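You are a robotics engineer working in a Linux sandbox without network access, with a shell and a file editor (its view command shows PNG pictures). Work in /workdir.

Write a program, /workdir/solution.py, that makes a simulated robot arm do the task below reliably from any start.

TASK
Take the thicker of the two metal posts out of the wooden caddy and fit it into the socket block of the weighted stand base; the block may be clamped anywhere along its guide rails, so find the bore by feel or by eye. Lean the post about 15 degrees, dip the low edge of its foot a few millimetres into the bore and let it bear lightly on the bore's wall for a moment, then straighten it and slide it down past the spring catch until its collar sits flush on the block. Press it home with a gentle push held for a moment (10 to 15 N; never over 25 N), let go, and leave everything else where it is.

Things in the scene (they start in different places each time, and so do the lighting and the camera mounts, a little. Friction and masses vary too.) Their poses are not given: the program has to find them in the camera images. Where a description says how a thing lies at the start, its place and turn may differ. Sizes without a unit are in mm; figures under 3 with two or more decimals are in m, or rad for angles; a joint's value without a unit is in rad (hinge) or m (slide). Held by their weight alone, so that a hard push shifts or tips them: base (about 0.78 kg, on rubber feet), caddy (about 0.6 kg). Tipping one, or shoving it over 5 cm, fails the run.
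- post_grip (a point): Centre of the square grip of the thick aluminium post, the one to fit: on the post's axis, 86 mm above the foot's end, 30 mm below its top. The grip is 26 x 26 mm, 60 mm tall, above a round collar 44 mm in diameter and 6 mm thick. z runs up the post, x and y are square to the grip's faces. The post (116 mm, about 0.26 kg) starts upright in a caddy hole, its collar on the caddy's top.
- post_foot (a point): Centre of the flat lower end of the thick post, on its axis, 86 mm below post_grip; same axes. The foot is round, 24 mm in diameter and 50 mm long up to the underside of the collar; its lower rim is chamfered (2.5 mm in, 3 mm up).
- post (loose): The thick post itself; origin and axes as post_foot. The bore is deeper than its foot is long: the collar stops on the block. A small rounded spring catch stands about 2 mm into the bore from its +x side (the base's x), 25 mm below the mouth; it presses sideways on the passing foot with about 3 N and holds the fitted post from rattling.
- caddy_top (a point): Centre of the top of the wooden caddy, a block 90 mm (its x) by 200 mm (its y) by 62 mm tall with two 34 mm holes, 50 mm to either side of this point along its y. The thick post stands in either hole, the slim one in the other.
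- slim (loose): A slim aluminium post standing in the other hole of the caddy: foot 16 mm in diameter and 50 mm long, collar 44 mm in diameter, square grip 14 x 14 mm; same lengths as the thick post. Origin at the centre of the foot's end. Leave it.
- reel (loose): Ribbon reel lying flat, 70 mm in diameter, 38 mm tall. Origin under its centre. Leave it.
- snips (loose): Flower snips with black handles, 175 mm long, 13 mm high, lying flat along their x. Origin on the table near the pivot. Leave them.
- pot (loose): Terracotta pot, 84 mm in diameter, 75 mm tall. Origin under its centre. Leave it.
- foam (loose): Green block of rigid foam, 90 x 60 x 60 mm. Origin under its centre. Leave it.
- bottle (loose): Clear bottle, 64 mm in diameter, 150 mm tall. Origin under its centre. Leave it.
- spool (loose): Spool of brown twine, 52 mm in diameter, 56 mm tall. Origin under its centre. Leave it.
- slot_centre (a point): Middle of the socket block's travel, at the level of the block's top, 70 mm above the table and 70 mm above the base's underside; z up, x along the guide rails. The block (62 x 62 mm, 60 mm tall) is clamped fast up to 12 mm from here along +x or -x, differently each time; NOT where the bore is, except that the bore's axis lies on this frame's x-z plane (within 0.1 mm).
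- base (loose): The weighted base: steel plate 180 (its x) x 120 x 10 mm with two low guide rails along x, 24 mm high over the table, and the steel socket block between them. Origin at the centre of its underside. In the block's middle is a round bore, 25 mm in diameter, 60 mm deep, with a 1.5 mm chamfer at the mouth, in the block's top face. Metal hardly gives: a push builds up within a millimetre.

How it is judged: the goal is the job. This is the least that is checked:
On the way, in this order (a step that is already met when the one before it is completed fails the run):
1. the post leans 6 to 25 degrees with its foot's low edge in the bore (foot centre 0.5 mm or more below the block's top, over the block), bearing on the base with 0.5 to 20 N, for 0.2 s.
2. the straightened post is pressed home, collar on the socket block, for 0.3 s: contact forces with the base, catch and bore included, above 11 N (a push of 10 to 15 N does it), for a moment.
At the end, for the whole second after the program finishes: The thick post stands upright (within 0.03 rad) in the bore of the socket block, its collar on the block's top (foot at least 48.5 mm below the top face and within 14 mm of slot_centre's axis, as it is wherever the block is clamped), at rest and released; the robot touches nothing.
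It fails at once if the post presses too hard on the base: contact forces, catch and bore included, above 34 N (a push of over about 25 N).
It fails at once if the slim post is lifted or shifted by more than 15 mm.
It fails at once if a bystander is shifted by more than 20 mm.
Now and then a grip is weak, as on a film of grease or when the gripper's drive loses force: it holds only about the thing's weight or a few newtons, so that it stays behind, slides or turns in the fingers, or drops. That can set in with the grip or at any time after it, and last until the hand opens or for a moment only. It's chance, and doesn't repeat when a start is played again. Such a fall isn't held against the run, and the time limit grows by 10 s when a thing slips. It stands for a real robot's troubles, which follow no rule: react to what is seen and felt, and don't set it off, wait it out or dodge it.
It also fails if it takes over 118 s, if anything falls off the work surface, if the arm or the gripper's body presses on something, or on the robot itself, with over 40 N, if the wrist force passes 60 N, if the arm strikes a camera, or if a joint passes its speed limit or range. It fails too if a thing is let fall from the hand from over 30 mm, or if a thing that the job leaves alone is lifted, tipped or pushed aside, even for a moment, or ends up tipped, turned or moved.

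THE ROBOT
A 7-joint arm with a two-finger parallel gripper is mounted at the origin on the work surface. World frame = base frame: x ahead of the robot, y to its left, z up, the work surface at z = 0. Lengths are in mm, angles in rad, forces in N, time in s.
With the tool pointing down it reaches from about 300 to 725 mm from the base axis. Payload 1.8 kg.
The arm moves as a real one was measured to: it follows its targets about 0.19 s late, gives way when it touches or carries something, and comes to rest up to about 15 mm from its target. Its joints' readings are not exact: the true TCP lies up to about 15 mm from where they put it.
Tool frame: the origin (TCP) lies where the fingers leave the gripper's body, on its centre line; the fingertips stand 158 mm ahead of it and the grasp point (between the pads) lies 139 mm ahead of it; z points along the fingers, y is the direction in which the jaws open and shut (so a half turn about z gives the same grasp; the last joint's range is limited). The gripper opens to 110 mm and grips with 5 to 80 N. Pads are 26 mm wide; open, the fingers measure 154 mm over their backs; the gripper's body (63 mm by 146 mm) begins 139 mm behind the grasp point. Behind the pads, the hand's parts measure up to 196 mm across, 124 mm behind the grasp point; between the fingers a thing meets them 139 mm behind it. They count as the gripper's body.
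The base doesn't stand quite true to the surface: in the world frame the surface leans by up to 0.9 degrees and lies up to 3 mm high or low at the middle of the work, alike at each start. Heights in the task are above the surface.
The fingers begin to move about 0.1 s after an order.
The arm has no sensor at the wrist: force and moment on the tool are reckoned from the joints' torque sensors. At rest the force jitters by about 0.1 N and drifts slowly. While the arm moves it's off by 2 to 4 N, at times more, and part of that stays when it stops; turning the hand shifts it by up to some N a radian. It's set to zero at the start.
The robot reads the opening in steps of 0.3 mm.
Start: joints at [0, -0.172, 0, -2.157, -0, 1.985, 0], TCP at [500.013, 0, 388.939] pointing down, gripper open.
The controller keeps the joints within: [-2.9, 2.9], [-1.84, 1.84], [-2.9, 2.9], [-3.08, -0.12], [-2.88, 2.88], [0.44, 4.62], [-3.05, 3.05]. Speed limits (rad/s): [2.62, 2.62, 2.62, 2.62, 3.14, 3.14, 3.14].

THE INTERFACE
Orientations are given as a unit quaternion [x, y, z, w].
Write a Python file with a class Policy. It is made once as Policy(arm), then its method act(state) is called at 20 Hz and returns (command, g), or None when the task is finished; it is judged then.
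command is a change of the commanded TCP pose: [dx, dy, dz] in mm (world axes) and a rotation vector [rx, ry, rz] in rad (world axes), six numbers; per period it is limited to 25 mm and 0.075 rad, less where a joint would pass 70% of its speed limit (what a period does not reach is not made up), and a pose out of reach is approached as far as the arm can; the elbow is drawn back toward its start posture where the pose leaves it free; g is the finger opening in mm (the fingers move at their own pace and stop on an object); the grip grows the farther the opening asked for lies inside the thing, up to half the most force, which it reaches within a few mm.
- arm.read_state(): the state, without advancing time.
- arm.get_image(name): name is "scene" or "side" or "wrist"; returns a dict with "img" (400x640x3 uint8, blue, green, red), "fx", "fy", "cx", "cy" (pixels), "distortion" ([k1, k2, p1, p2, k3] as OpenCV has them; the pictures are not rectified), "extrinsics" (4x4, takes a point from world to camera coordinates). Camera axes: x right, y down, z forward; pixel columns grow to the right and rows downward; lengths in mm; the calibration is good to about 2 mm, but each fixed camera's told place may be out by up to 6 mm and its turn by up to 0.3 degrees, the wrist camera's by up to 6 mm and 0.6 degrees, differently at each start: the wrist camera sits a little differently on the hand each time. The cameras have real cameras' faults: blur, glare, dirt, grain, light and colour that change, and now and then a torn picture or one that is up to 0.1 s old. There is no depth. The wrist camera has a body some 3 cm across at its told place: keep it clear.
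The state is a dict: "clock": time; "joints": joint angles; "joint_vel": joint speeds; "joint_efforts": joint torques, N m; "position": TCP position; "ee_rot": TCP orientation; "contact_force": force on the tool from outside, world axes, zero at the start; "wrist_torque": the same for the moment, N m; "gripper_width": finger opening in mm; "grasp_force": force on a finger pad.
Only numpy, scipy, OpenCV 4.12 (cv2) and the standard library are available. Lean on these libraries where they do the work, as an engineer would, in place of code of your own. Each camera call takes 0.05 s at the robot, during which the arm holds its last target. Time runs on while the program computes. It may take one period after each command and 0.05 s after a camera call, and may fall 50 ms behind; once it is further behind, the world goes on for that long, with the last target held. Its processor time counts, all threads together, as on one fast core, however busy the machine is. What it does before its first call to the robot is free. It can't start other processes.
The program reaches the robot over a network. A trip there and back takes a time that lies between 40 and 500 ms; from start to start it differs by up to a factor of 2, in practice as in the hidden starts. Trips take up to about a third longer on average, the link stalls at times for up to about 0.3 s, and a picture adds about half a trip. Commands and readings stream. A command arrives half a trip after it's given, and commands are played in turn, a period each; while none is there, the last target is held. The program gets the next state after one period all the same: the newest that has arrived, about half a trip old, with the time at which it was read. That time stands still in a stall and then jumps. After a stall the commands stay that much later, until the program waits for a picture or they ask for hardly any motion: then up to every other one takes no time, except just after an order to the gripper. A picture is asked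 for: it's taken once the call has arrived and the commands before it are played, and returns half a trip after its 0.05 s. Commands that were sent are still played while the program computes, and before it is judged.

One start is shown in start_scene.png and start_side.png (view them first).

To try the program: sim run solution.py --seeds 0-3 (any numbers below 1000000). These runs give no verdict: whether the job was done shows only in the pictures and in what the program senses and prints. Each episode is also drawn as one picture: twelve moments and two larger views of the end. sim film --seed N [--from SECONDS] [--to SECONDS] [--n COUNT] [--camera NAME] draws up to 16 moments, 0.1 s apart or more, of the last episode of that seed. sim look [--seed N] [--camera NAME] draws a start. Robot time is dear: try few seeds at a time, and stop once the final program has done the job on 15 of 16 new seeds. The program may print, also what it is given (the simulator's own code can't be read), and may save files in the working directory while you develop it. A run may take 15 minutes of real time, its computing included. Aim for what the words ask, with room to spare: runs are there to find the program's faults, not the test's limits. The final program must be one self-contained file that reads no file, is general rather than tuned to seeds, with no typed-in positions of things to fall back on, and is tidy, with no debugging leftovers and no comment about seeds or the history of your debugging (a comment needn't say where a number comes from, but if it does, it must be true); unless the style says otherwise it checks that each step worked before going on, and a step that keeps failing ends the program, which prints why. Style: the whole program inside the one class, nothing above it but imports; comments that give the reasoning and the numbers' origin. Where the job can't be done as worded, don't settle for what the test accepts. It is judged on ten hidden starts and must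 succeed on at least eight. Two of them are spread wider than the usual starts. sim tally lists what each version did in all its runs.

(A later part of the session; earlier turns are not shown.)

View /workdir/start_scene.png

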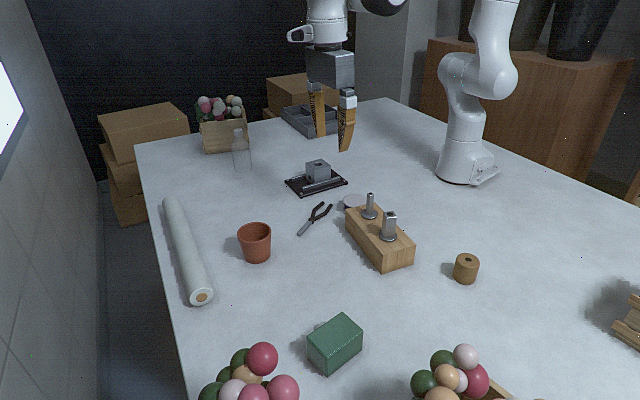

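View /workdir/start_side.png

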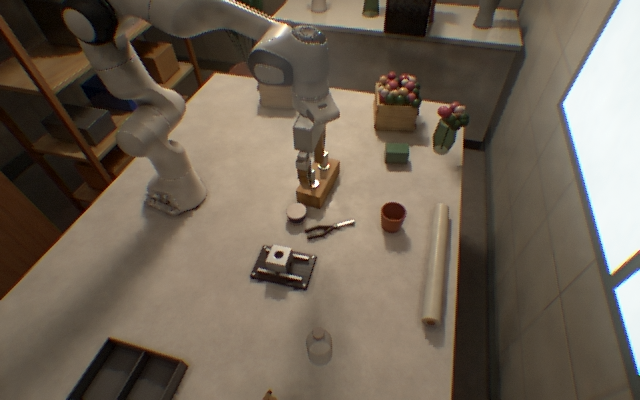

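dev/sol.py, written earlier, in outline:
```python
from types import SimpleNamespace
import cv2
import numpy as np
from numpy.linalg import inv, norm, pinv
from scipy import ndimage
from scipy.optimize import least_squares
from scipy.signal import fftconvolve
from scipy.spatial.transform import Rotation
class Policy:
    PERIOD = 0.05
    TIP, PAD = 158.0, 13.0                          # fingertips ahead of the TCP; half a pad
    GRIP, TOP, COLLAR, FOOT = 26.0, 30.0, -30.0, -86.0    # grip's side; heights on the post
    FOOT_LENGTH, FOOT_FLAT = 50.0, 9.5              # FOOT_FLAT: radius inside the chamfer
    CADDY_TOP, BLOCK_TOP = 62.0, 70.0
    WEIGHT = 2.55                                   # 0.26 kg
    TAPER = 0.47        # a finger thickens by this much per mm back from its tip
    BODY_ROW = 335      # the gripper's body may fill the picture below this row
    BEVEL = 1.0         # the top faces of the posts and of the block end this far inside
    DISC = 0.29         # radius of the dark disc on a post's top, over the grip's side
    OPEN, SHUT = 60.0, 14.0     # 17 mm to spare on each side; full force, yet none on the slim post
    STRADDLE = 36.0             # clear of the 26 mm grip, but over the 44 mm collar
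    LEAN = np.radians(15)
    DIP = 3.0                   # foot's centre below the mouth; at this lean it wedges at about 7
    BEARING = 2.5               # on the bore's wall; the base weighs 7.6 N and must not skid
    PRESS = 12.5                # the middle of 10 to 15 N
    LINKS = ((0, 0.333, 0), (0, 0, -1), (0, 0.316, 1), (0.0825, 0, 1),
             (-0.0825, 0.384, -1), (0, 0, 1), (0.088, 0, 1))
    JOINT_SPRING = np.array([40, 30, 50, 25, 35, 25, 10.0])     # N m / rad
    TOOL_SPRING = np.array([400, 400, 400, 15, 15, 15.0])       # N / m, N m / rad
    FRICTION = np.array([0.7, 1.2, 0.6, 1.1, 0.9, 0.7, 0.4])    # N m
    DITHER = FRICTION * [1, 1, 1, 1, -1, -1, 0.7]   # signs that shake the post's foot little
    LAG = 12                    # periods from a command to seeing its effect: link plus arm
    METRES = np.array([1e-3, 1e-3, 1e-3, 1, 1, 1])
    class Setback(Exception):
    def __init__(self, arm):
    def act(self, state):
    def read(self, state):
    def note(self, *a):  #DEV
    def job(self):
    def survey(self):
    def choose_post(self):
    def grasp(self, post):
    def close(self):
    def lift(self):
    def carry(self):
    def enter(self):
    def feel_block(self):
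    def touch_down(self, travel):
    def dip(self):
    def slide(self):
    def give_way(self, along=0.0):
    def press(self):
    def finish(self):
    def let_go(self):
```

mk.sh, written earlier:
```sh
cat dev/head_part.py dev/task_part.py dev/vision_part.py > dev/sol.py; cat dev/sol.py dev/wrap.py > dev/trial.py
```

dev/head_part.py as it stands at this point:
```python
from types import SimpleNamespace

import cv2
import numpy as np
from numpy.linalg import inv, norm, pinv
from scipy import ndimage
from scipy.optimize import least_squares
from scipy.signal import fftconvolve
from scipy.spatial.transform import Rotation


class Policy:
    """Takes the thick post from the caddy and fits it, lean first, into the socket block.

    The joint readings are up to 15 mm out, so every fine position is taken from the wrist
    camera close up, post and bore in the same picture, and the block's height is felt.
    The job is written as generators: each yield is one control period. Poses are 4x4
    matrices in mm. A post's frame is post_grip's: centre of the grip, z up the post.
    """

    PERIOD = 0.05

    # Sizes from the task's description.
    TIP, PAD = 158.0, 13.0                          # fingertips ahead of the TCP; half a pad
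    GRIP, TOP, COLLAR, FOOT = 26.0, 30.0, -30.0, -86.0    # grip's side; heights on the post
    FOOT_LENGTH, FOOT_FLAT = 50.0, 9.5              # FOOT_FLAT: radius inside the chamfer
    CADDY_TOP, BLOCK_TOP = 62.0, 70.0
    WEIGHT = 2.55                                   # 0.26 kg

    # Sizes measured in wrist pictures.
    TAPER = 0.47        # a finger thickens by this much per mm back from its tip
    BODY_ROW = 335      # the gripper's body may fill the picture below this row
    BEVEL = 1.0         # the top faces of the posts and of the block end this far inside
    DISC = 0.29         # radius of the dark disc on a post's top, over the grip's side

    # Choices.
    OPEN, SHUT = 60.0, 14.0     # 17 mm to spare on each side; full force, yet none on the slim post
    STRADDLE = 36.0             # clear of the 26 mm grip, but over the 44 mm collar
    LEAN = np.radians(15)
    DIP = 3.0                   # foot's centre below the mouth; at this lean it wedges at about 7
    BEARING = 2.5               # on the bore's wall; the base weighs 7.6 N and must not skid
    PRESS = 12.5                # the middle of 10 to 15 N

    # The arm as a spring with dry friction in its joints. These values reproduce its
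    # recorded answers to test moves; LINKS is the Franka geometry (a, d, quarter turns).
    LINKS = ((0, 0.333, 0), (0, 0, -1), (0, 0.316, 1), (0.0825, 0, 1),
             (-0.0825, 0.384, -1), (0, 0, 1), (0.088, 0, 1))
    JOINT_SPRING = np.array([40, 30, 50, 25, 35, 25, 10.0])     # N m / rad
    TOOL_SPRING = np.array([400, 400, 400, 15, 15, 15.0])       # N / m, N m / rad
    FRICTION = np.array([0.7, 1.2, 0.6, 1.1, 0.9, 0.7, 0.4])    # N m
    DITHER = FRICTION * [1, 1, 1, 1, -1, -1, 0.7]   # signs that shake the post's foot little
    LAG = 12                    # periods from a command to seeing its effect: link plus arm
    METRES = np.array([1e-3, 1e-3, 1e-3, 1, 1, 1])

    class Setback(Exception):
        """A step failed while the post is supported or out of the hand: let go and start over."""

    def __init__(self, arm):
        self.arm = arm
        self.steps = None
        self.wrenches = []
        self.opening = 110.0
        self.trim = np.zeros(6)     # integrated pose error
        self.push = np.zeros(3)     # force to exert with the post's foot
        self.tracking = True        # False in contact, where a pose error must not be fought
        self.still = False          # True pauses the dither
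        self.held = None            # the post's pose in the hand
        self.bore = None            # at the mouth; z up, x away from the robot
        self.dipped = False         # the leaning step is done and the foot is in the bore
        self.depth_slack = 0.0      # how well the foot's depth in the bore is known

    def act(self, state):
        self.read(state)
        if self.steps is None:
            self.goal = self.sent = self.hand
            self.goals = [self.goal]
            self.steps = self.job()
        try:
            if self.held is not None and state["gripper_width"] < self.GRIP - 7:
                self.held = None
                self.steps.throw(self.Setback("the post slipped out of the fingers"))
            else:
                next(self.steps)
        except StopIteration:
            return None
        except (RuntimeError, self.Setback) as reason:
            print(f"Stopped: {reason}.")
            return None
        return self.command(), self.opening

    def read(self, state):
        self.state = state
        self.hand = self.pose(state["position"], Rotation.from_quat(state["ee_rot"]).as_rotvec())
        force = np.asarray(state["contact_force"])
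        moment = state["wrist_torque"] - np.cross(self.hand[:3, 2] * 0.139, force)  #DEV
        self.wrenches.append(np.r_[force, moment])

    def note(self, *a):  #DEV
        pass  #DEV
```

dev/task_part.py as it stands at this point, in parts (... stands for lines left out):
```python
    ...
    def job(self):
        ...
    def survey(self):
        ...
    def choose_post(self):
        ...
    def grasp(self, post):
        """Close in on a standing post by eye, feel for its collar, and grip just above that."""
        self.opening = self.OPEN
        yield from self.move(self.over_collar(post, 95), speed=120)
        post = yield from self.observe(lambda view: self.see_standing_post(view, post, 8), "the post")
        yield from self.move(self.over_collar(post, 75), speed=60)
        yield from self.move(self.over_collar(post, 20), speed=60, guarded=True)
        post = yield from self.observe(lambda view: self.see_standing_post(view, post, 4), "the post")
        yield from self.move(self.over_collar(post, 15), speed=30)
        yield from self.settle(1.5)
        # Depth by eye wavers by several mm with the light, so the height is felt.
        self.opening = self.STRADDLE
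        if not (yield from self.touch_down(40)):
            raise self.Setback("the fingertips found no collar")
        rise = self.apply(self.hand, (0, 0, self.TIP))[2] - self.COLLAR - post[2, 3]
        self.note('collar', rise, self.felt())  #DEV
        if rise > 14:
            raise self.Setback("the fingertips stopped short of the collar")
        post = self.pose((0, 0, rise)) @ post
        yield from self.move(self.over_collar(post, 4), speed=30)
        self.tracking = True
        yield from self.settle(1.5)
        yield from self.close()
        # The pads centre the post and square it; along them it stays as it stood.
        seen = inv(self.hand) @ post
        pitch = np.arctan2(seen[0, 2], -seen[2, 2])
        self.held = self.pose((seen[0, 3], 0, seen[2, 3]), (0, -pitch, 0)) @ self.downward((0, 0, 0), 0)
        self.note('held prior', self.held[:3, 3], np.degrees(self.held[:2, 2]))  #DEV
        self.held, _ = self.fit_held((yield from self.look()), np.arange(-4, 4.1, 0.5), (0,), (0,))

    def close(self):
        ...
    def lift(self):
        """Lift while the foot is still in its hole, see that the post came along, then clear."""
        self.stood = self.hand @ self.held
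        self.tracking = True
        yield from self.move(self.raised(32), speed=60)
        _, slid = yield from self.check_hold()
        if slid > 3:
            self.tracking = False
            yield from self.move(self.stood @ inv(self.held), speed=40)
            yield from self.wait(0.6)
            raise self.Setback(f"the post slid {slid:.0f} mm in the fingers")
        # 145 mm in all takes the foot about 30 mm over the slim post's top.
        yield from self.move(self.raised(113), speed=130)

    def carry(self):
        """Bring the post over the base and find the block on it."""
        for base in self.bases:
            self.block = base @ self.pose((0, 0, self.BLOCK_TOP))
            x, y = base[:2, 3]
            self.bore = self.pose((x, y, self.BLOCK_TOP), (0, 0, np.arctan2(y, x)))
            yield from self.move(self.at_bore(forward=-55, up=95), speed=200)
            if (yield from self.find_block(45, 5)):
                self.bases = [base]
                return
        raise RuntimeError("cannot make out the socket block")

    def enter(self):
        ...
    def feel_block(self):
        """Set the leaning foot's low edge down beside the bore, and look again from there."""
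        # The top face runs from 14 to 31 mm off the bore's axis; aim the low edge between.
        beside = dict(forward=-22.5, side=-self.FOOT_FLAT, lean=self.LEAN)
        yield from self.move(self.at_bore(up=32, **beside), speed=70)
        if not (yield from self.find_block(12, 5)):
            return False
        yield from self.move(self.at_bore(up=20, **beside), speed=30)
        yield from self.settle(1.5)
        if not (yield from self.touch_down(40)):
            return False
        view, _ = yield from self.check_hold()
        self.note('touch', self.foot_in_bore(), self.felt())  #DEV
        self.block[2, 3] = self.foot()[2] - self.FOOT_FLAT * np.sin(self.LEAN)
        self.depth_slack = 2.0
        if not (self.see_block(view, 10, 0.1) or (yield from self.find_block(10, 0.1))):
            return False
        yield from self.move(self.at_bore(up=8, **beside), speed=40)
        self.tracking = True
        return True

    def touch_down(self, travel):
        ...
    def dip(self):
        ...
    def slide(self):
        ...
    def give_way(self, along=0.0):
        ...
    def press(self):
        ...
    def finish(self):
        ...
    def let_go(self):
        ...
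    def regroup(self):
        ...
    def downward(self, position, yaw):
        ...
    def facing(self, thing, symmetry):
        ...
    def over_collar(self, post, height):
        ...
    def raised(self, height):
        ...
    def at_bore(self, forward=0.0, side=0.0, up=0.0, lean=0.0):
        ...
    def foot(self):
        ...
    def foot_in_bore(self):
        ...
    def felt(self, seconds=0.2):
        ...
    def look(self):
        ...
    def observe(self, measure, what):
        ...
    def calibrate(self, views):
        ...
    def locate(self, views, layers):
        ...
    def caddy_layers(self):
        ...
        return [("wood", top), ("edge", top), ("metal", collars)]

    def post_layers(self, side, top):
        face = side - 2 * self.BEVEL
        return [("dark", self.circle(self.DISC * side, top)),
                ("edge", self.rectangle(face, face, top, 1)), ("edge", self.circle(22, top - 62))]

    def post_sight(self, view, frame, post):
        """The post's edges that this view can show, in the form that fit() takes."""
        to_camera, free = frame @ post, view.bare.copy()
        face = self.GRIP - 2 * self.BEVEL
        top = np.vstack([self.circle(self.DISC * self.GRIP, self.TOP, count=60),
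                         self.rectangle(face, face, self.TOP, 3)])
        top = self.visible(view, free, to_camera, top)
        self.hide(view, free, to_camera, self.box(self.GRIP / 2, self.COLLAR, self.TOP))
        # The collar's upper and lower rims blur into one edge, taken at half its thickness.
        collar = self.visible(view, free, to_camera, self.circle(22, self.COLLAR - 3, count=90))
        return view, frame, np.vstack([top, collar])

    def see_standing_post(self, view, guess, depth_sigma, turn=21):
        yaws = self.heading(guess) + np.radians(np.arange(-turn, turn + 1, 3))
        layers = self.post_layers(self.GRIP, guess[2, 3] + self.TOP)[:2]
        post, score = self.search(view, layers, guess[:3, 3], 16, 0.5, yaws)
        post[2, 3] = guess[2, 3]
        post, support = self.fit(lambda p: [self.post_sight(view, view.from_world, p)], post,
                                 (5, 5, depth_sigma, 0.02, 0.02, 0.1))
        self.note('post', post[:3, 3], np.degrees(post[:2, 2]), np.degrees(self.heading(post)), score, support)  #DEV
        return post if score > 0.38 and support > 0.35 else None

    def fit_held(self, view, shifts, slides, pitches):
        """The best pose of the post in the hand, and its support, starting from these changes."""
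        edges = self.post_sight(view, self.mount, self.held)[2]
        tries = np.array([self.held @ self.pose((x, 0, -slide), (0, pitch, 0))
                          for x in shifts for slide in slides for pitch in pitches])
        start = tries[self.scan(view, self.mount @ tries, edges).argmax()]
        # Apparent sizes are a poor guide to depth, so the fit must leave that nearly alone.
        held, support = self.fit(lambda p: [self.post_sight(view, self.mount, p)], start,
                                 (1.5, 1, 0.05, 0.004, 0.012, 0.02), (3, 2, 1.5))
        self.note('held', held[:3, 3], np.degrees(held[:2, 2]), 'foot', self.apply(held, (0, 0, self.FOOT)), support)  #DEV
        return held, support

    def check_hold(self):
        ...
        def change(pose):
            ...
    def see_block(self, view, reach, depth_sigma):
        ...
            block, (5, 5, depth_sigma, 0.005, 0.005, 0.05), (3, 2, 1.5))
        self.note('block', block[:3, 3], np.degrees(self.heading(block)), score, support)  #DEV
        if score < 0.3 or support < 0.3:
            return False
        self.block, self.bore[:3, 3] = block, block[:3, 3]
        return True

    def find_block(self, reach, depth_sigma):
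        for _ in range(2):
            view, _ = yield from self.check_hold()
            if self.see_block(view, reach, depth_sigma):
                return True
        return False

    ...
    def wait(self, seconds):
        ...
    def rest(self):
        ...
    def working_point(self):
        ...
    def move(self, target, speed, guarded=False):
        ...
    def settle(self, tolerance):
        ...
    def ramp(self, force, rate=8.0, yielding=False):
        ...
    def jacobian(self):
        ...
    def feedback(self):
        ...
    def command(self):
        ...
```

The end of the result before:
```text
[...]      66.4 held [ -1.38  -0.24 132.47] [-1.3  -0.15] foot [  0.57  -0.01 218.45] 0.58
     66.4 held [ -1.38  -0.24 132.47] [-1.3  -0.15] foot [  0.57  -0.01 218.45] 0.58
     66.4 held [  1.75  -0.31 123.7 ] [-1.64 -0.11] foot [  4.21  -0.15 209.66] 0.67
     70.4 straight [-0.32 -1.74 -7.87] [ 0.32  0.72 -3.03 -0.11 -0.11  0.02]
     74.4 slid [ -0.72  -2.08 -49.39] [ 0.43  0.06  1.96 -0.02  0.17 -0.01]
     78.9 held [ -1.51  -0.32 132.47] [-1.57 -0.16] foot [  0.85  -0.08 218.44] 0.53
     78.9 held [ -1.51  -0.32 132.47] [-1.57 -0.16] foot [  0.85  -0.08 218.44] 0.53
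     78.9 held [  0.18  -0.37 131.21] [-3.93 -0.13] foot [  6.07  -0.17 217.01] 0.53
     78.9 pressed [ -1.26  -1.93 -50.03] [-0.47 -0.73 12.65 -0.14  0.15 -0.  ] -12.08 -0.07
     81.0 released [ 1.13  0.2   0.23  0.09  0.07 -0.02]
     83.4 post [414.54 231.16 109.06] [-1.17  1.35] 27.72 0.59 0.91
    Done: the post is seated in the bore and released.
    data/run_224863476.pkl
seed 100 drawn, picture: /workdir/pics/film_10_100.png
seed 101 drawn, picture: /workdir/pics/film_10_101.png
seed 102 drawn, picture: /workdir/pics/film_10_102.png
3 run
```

```bash
cd /workdir; cat > dev/t7.py <<'E'
import sys,pickle,glob,time,os;sys.path.insert(0,'dev')
from sol import *
np.set_printoptions(precision=2,suppress=True,linewidth=200)
p=Policy(None);rows=[]
for f in sorted(glob.glob('data/run*'))[-3:]:
    D=pickle.load(open(f,'rb'));p.mount=D['mount'];p.told_mount=D['told'];O=[];print(f)
    for n,im,st,k in D['imgs']:
        H=D['log'][k]['held']
        if n!='wrist' or H is None:continue
        p.read(st);v=p.make_view(im,True);E=p.post_sight(v,p.mount,H)[2];u=p.project(v,p.apply(p.mount@H,E[:,:3]))
        s,nn,w=p.find_edges(v,p.mount@H,E,3)
        d=p.circle(7.54,30,count=60);ud=p.project(v,p.apply(p.mount@H,d[:,:3]));sd=p.find_edges(v,p.mount@H,d,3)[0]
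        e1,e0=cv2.fitEllipse(np.float32(sd)),cv2.fitEllipse(np.float32(ud));print(round(st['clock']),H[2,3].round(1),np.array(e1[0]),np.mean(e1[1])/np.mean(e0[1])*7.54)
        c=np.int32([u[:,0].mean()-40,u[:,1].min()-12]);I=im['img'][c[1]:c[1]+125,c[0]:c[0]+80];I=cv2.resize(((I/I.max())**.7*255).astype(np.uint8),None,fx=5,fy=5,interpolation=cv2.INTER_CUBIC)
        for a,b,ww in zip(u,s,w):
            cv2.circle(I,tuple(np.int32((a-c+.5)*5)),1,(0,255,0),-1);cv2.circle(I,tuple(np.int32((b-c+.5)*5)),1,(0,0,int(255*ww)),-1)
        O.append(I)
    rows.append(np.hstack([O[i] for i in(-7,-5,-3,-2,-1)]))
cv2.imwrite('a.png',np.vstack(rows))
E
python3 dev/t7.py
```

View /workdir/a.png

```text
data/run_224840094.pkl
21 131.4 [322.65 271.71] 7.6240378398926065
22 131.3 [322.62 271.79] 7.694934121479628
27 131.3 [322.5  271.86] 7.887849349359795
30 131.3 [322.37 271.91] 7.7826835272490476
36 131.3 [322.34 272.  ] 7.703294273641865
43 131.3 [322.23 271.86] 7.749363783585829
55 131.3 [321.85 271.71] 8.146327742238213
data/run_224857721.pkl
21 131.8 [324.59 273.07] 7.979297612654763
22 128.0 [324.42 273.18] 7.827157752113657
41 131.8 [324.41 273.52] 7.952419064254856
43 131.8 [324.34 273.57] 7.9593775910096785
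48 131.8 [324.19 273.65] 8.017751324346838
50 131.8 [324.12 273.79] 8.10020847000635
56 124.3 [324.14 273.76] 7.723532316413177
64 124.3 [324.1  273.71] 7.715415324569018
76 124.3 [323.95 273.41] 7.668208133992614
data/run_224863476.pkl
22 132.4 [321.18 259.54] 7.927182294270954
24 126.2 [321.3  259.59] 7.625567055332755
43 132.5 [321.17 259.85] 7.989750258628115
45 132.5 [321.35 259.94] 7.858454100264761
50 132.5 [321.48 259.84] 7.867197319113953
52 132.5 [321.36 260.1 ] 7.761848770230155
59 132.5 [321.43 260.12] 7.982508378131537
66 132.5 [321.37 260.12] 7.9164333835195
79 132.5 [321.31 260.63] 7.8958728684616775
```

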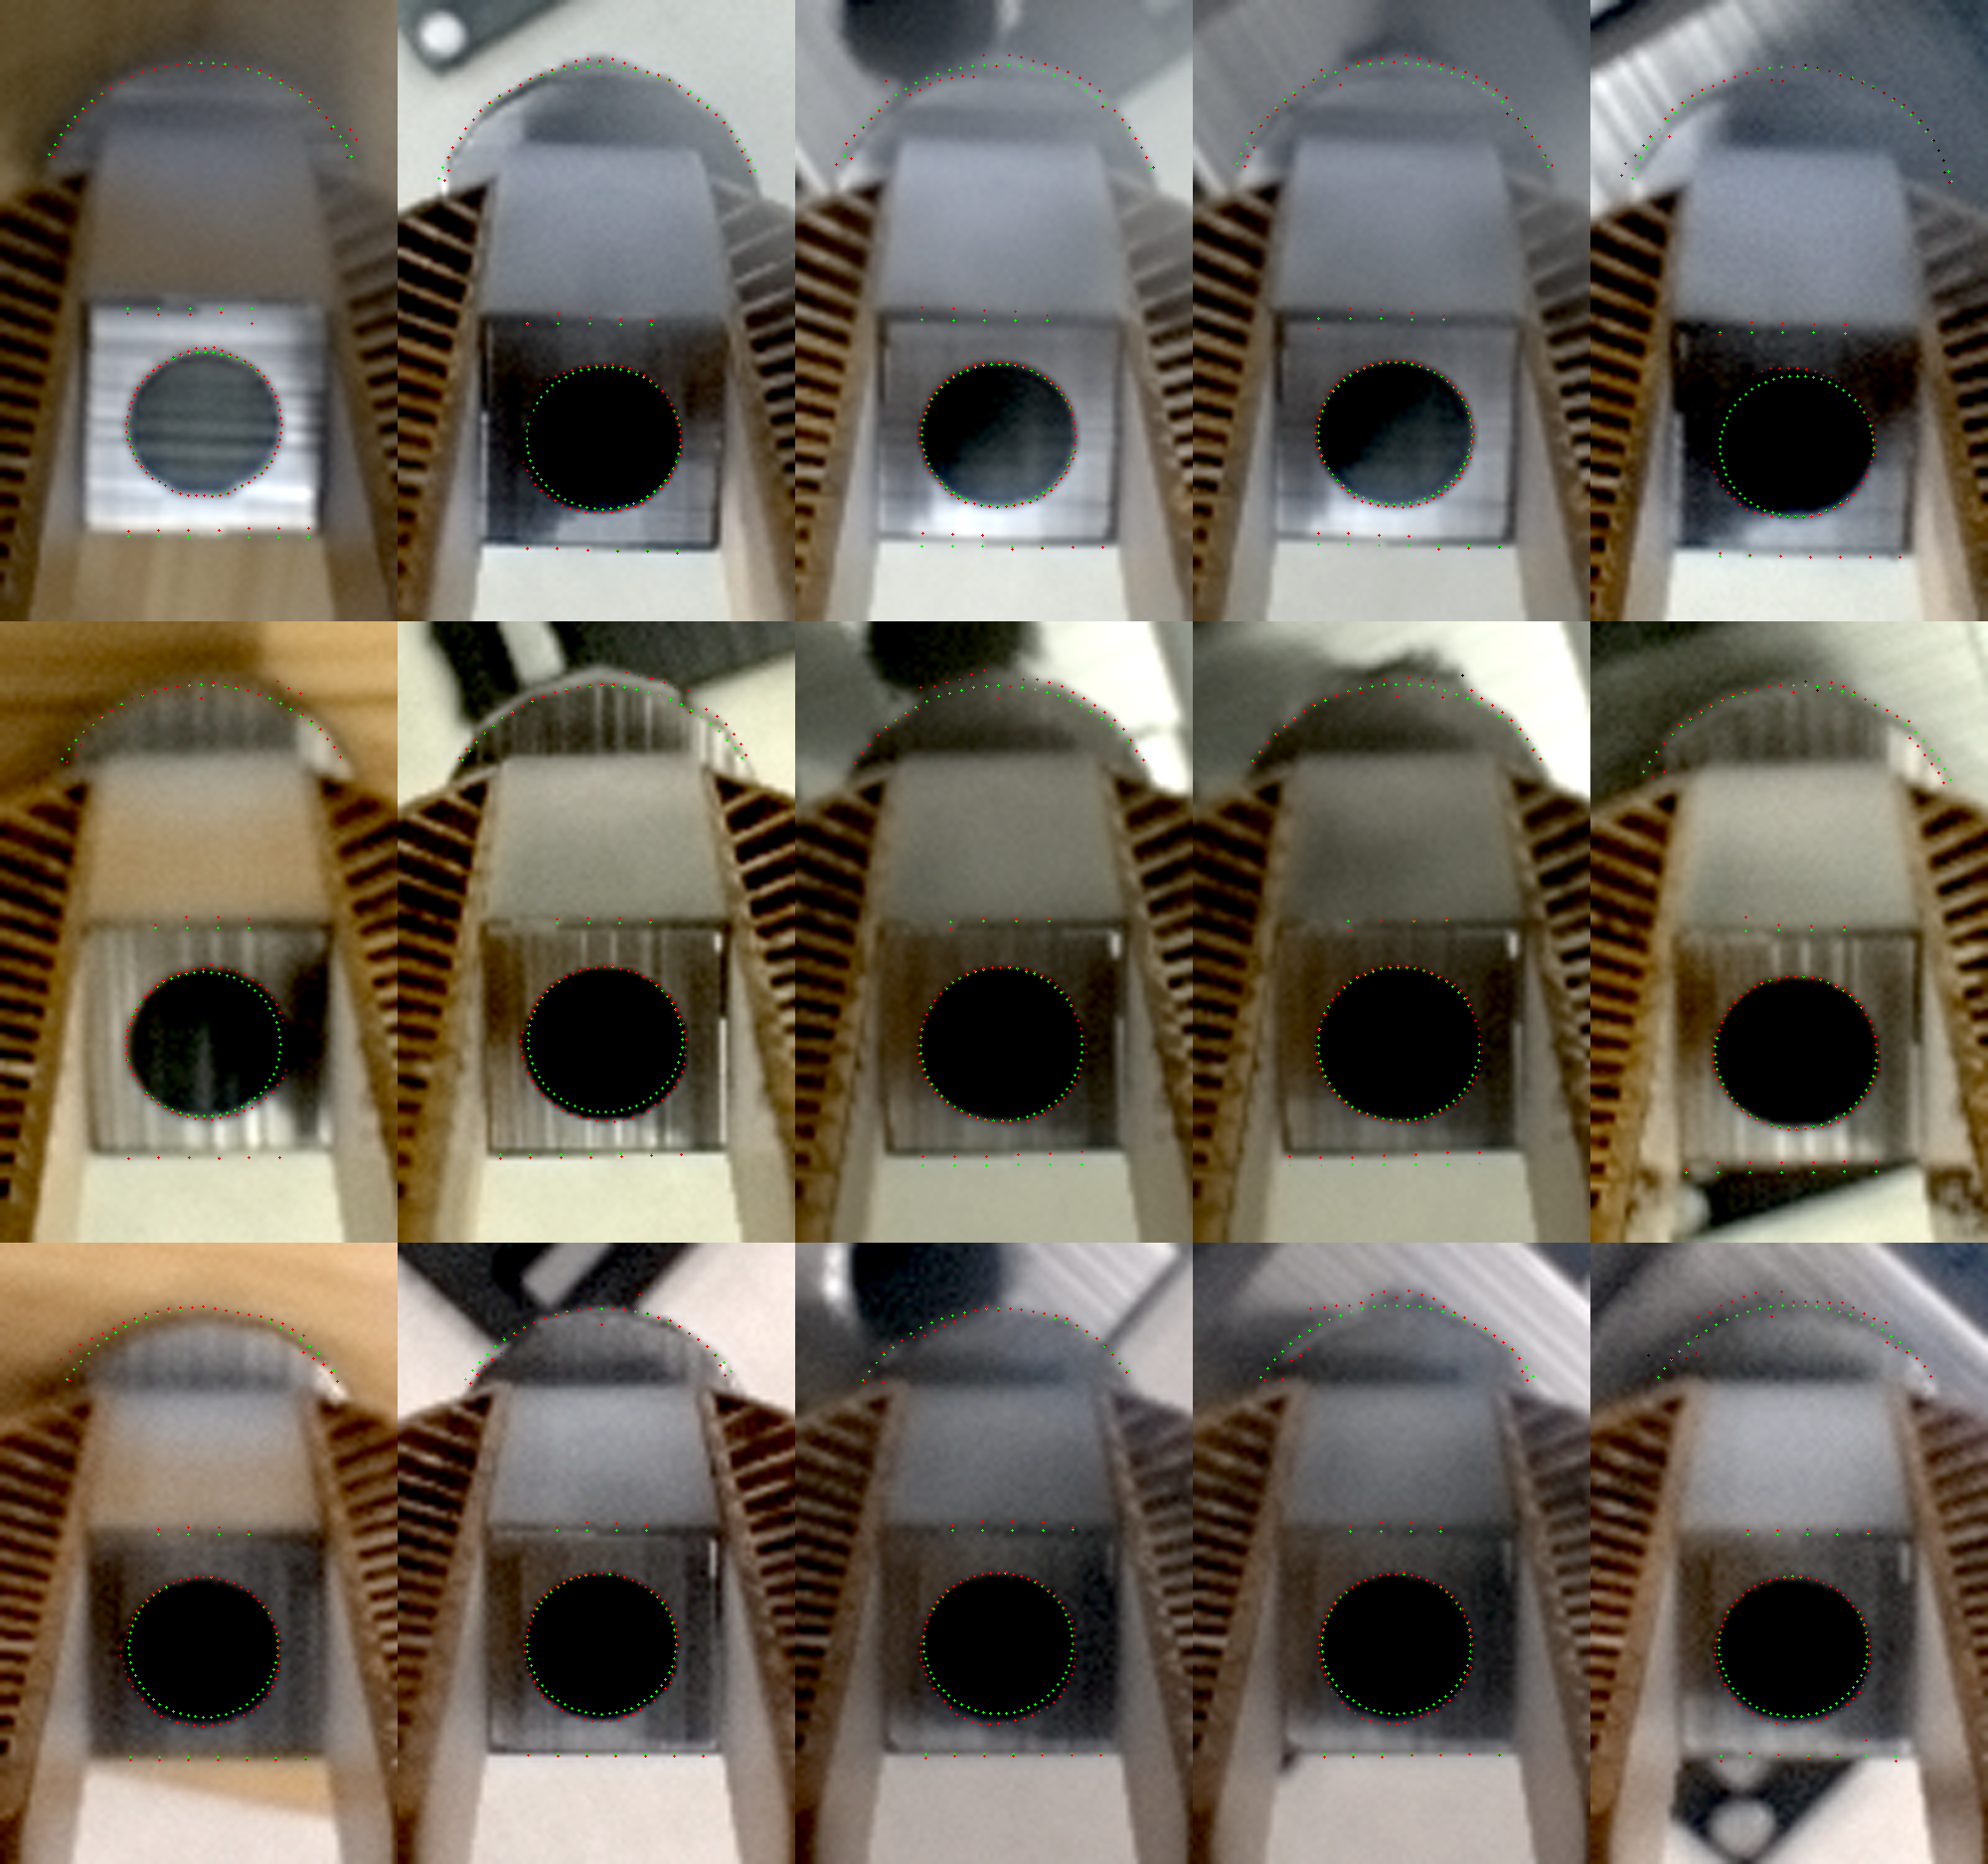

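```bash
cd /workdir; python3 - <<'E'
h=open('dev/head_part.py').read()
h=h.replace("DISC = 0.29 ","DISC = 0.3  ")
open('dev/head_part.py','w').write(h)
s=open('dev/task_part.py').read()
def rep(a,b,new):
    global s
    i=s.index(a);j=s.index(b,i);s=s[:i]+new+s[j:]
rep("    def post_sight(","    def see_standing_post(",'''    def top_edges(self):
        face = self.GRIP - 2 * self.BEVEL
        return np.vstack([self.circle(self.DISC * self.GRIP, self.TOP, count=60),
                          self.rectangle(face, face, self.TOP, 3)])

    def post_sight(self, view, frame, post):
        """The post's edges that this view can show, in the form that fit() takes."""
        to_camera, free = frame @ post, view.bare.copy()
        top = self.visible(view, free, to_camera, self.top_edges())
        self.hide(view, free, to_camera, self.box(self.GRIP / 2, self.COLLAR, self.TOP))
        # The collar's upper and lower rims blur into one edge, taken at half its thickness.
        collar = self.visible(view, free, to_camera, self.circle(22, self.COLLAR - 3, count=90))
        return view, frame, np.vstack([top, collar])

    def held_sight(self, view, post):
        """Held, the post also shows where its front face meets the collar, whatever lies behind."""
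        half = self.GRIP / 2
        root = self.line((half, -9, self.COLLAR), (half, 9, self.COLLAR), 0.8)
        return view, self.mount, np.vstack([self.post_sight(view, self.mount, post)[2], root])

''')
rep("    def fit_held(","        bulk = ",'''    def fit_held(self, view, changes):
        """The post's pose in the hand and its support, from the best of these changes to it."""
        tries = self.held @ np.array(changes)
        start = tries[self.scan(view, self.mount @ tries, self.held_sight(view, self.held)[2]).argmax()]
        # Apparent sizes are a poor guide to depth, so the fit must leave that alone.
        held, support = self.fit(lambda p: [self.held_sight(view, p)], start,
                                 (1.5, 1, 0.05, 0.004, 0.012, 0.02), (3, 2.5, 2))
        self.note('held', held[:3, 3], np.degrees(held[:2, 2]), 'foot', self.apply(held, (0, 0, self.FOOT)), support)  #DEV
        return held, support

    def check_hold(self, refine=False):
        """Look at the post in the hand. Returns the view and how far the post has slipped.

        The collar is hard to tell from the steel block, so refining the pose is left to
        pictures with wood or the table behind it.
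        """
        view = yield from self.look()
        top, support = self.fit(
            lambda p: [(view, self.mount, self.visible(view, view.bare, self.mount @ p, self.top_edges()))],
            self.held, (2, 1, 0.05, 1e-4, 1e-4, 0.02), (4, 3, 2))
        self.note('top', (top - self.held)[:2, 3], support)  #DEV
        slipped = 0.0
        # The top's bearing repeats to 0.3 mm; a slide of 3 mm turns it by more than 1 mm.
        if support < 0.45 or norm((top - self.held)[:2, 3]) > 1.0:
            # Between the pads the post can pitch, and slide until its collar meets the fingertips.
            room = self.TIP + self.COLLAR - self.held[2, 3]
            held, support = self.fit_held(view, [
                self.pose(rotvec=(0, pitch, 0)) @ self.pose((0, 0, -slide))
                for slide in np.arange(room - 1, room + 52) for pitch in np.linspace(-0.35, 0.35, 41)])
            slipped = norm(self.apply(held, (0, 0, self.FOOT)) - self.working_point())
            if support > 0.35 and slipped > 2:
                print(f"The post slipped {slipped:.0f} mm in the fingers.")
                self.held, self.depth_slack = held, 5.0
            else:
                slipped = 0.0
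        elif refine:
            self.held, _ = self.fit_held(view, [np.eye(4)])
''')
s=s.replace("self.held, _ = self.fit_held((yield from self.look()), np.arange(-4, 4.1, 0.5), (0,), (0,))","self.held, _ = self.fit_held((yield from self.look()), [self.pose((x, 0, 0)) for x in np.arange(-4, 4.1, 0.5)])")
s=s.replace("_, slid = yield from self.check_hold()","_, slid = yield from self.check_hold(refine=True)")
s=s.replace("self.find_block(45, 5)","self.find_block(45, 5, refine=True)").replace("def find_block(self, reach, depth_sigma):","def find_block(self, reach, depth_sigma, refine=False):").replace("view, _ = yield from self.check_hold()\n            if self.see_block","view, _ = yield from self.check_hold(refine)\n            if self.see_block")
s=s.replace("forward=-55, up=95","forward=-65, up=95")
open('dev/task_part.py','w').write(s)
E
sh dev/mk.sh; cat > dev/t8.py <<'E'
import sys,pickle,glob,time,os;sys.path.insert(0,'dev')
from sol import *
np.set_printoptions(precision=2,suppress=True,linewidth=200)
Policy.note=lambda s,*a:print('  ',*[np.round(x,2) if not isinstance(x,str) else x for x in a])
for f in sorted(glob.glob('data/run*'))[-3:]:
    p=Policy(None);D=pickle.load(open(f,'rb'));p.mount=D['mount'];p.told_mount=D['told'];print(f);j=0
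    for n,im,st,k in D['imgs']:
        H=D['log'][k]['held']
        if H is None:j=0
        if n!='wrist' or H is None:continue
        p.read(st);v=p.make_view(im,True)
        def look():
            yield
            return v
        p.look=look
        if j==0:p.held=H;p.held,_=p.fit_held(v,[p.pose((x,0,0)) for x in np.arange(-4,4.1,.5)])
        else: list(p.check_hold(j<3))
        if j==3:
            keep=p.held
            for ch in(p.pose((0,0,-6)),p.pose(rotvec=(0,.08,0)),p.pose(rotvec=(0,-.15,0))@p.pose((0,0,20))):
                p.held=keep@ch;t=time.time();print('  disturbed');list(p.check_hold());print(time.time()-t)
            p.held=keep
        j+=1
E
python3 dev/t8.py
```

```text
data/run_224840094.pkl
   held [  1.04  -0.23 131.37] [-1.46 -0.24] foot [  3.23   0.13 217.34] 0.81
   top [-0.04 -0.06] 0.89
   held [  1.45  -0.26 131.36] [-2.31 -0.28] foot [  4.92   0.15 217.29] 0.71
   top [-0.03 -0.07] 0.77
   held [  1.45  -0.37 131.36] [-2.36 -0.25] foot [  4.99   0.   217.28] 0.73
   top [-0.04 -0.04] 0.92
  disturbed
   top [-2.82  0.03] 0.84
   held [  1.42  -0.37 131.01] [-2.11 -0.29] foot [  4.59   0.07 216.95] 0.8
The post slipped 6 mm in the fingers.
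0.1013484001159668
  disturbed
   top [-2.28 -0.03] 0.96
   held [  1.36  -0.38 131.  ] [-1.97 -0.28] foot [  4.31   0.05 216.95] 0.83
The post slipped 6 mm in the fingers.
0.09150314331054688
  disturbed
   top [-0.01 -0.13] 0.2
   held [ -0.04  -0.29 136.9 ] [-3.78 -0.27] foot [  5.63   0.12 222.71] 0.65
The post slipped 28 mm in the fingers.
0.09938359260559082
   top [-0.12 -0.03] 0.95
   top [-0.04 -0.1 ] 0.92
   top [-0.05  0.07] 0.6
data/run_224857721.pkl
   held [ -0.58   0.38 131.76] [-0.87  0.05] foot [  0.72   0.31 217.75] 0.87
   top [-0.01 -0.06] 0.77
   held [ -0.6    0.4  131.75] [-0.83 -0.03] foot [  0.65   0.45 217.75] 0.73
   held [ -0.84   0.32 131.81] [-0.85  0.09] foot [  0.43   0.18 217.8 ] 0.87
   top [-0.02  0.01] 0.83
   held [ -0.89   0.4  131.8 ] [-0.75  0.02] foot [  0.24   0.38 217.8 ] 0.76
   top [-0.01 -0.03] 0.92
   held [ -0.84   0.5  131.8 ] [-0.82 -0.12] foot [  0.39   0.68 217.79] 0.81
   top [ 0.05 -0.27] 0.73
  disturbed
   top [-2.99 -0.72] 0.49
   held [ -0.12   0.27 130.  ] [-0.64 -0.09] foot [  0.84   0.42 215.99] 0.75
The post slipped 8 mm in the fingers.
0.0986478328704834
  disturbed
   top [-2.41 -0.15] 0.78
   held [ -0.4    0.27 131.  ] [-0.83 -0.11] foot [  0.84   0.42 216.99] 0.74
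The post slipped 7 mm in the fingers.
0.0895693302154541
  disturbed
   top [-1.46 -0.16] 0.17
   held [ -3.02  -0.2  137.98] [-2.78 -0.14] foot [  1.14   0.01 223.88] 0.56
The post slipped 28 mm in the fingers.
0.09618592262268066
   top [ 0.07 -0.25] 0.7
   top [ 0.1  -0.29] 0.71
   top [ 0.19 -0.19] 0.81
data/run_224863476.pkl
   held [ -2.22  -0.29 132.39] [ 0.24 -0.18] foot [ -2.58  -0.02 218.38] 0.88
   top [-0.05  0.01] 0.86
   held [ -2.29  -0.29 132.38] [ 0.28 -0.17] foot [ -2.72  -0.03 218.38] 0.77
   held [ -1.2   -0.55 132.47] [-2.04  0.12] foot [  1.87  -0.73 218.42] 0.7
   top [-0.1   0.08] 0.91
   held [ -2.31  -0.45 132.51] [-0.26  0.09] foot [ -1.92  -0.58 218.51] 0.81
   top [0.1  0.08] 0.91
   held [ -2.22  -0.31 132.51] [-0.23  0.03] foot [ -1.87  -0.35 218.51] 0.81
   top [-0.13 -0.09] 0.92
  disturbed
   top [-2.53 -0.1 ] 0.94
   held [ -2.46  -0.39 133.  ] [-0.43  0.01] foot [ -1.82  -0.4  219.  ] 0.83
The post slipped 6 mm in the fingers.
0.09006762504577637
  disturbed
   top [-2.5  -0.05] 0.83
   held [ -2.47  -0.39 133.  ] [-0.38  0.02] foot [ -1.91  -0.42 219.  ] 0.82
The post slipped 7 mm in the fingers.
0.08627867698669434
  disturbed
   top [-0.65  0.93] 0.16
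   held [ -4.74  -0.44 139.99] [-1.81  0.12] foot [ -2.02  -0.62 225.95] 0.69
The post slipped 30 mm in the fingers.
0.09485650062561035
   top [-0.03 -0.05] 0.79
   top [-0.09 -0.06] 0.86
   top [-0.44 -0.13] 0.86
```

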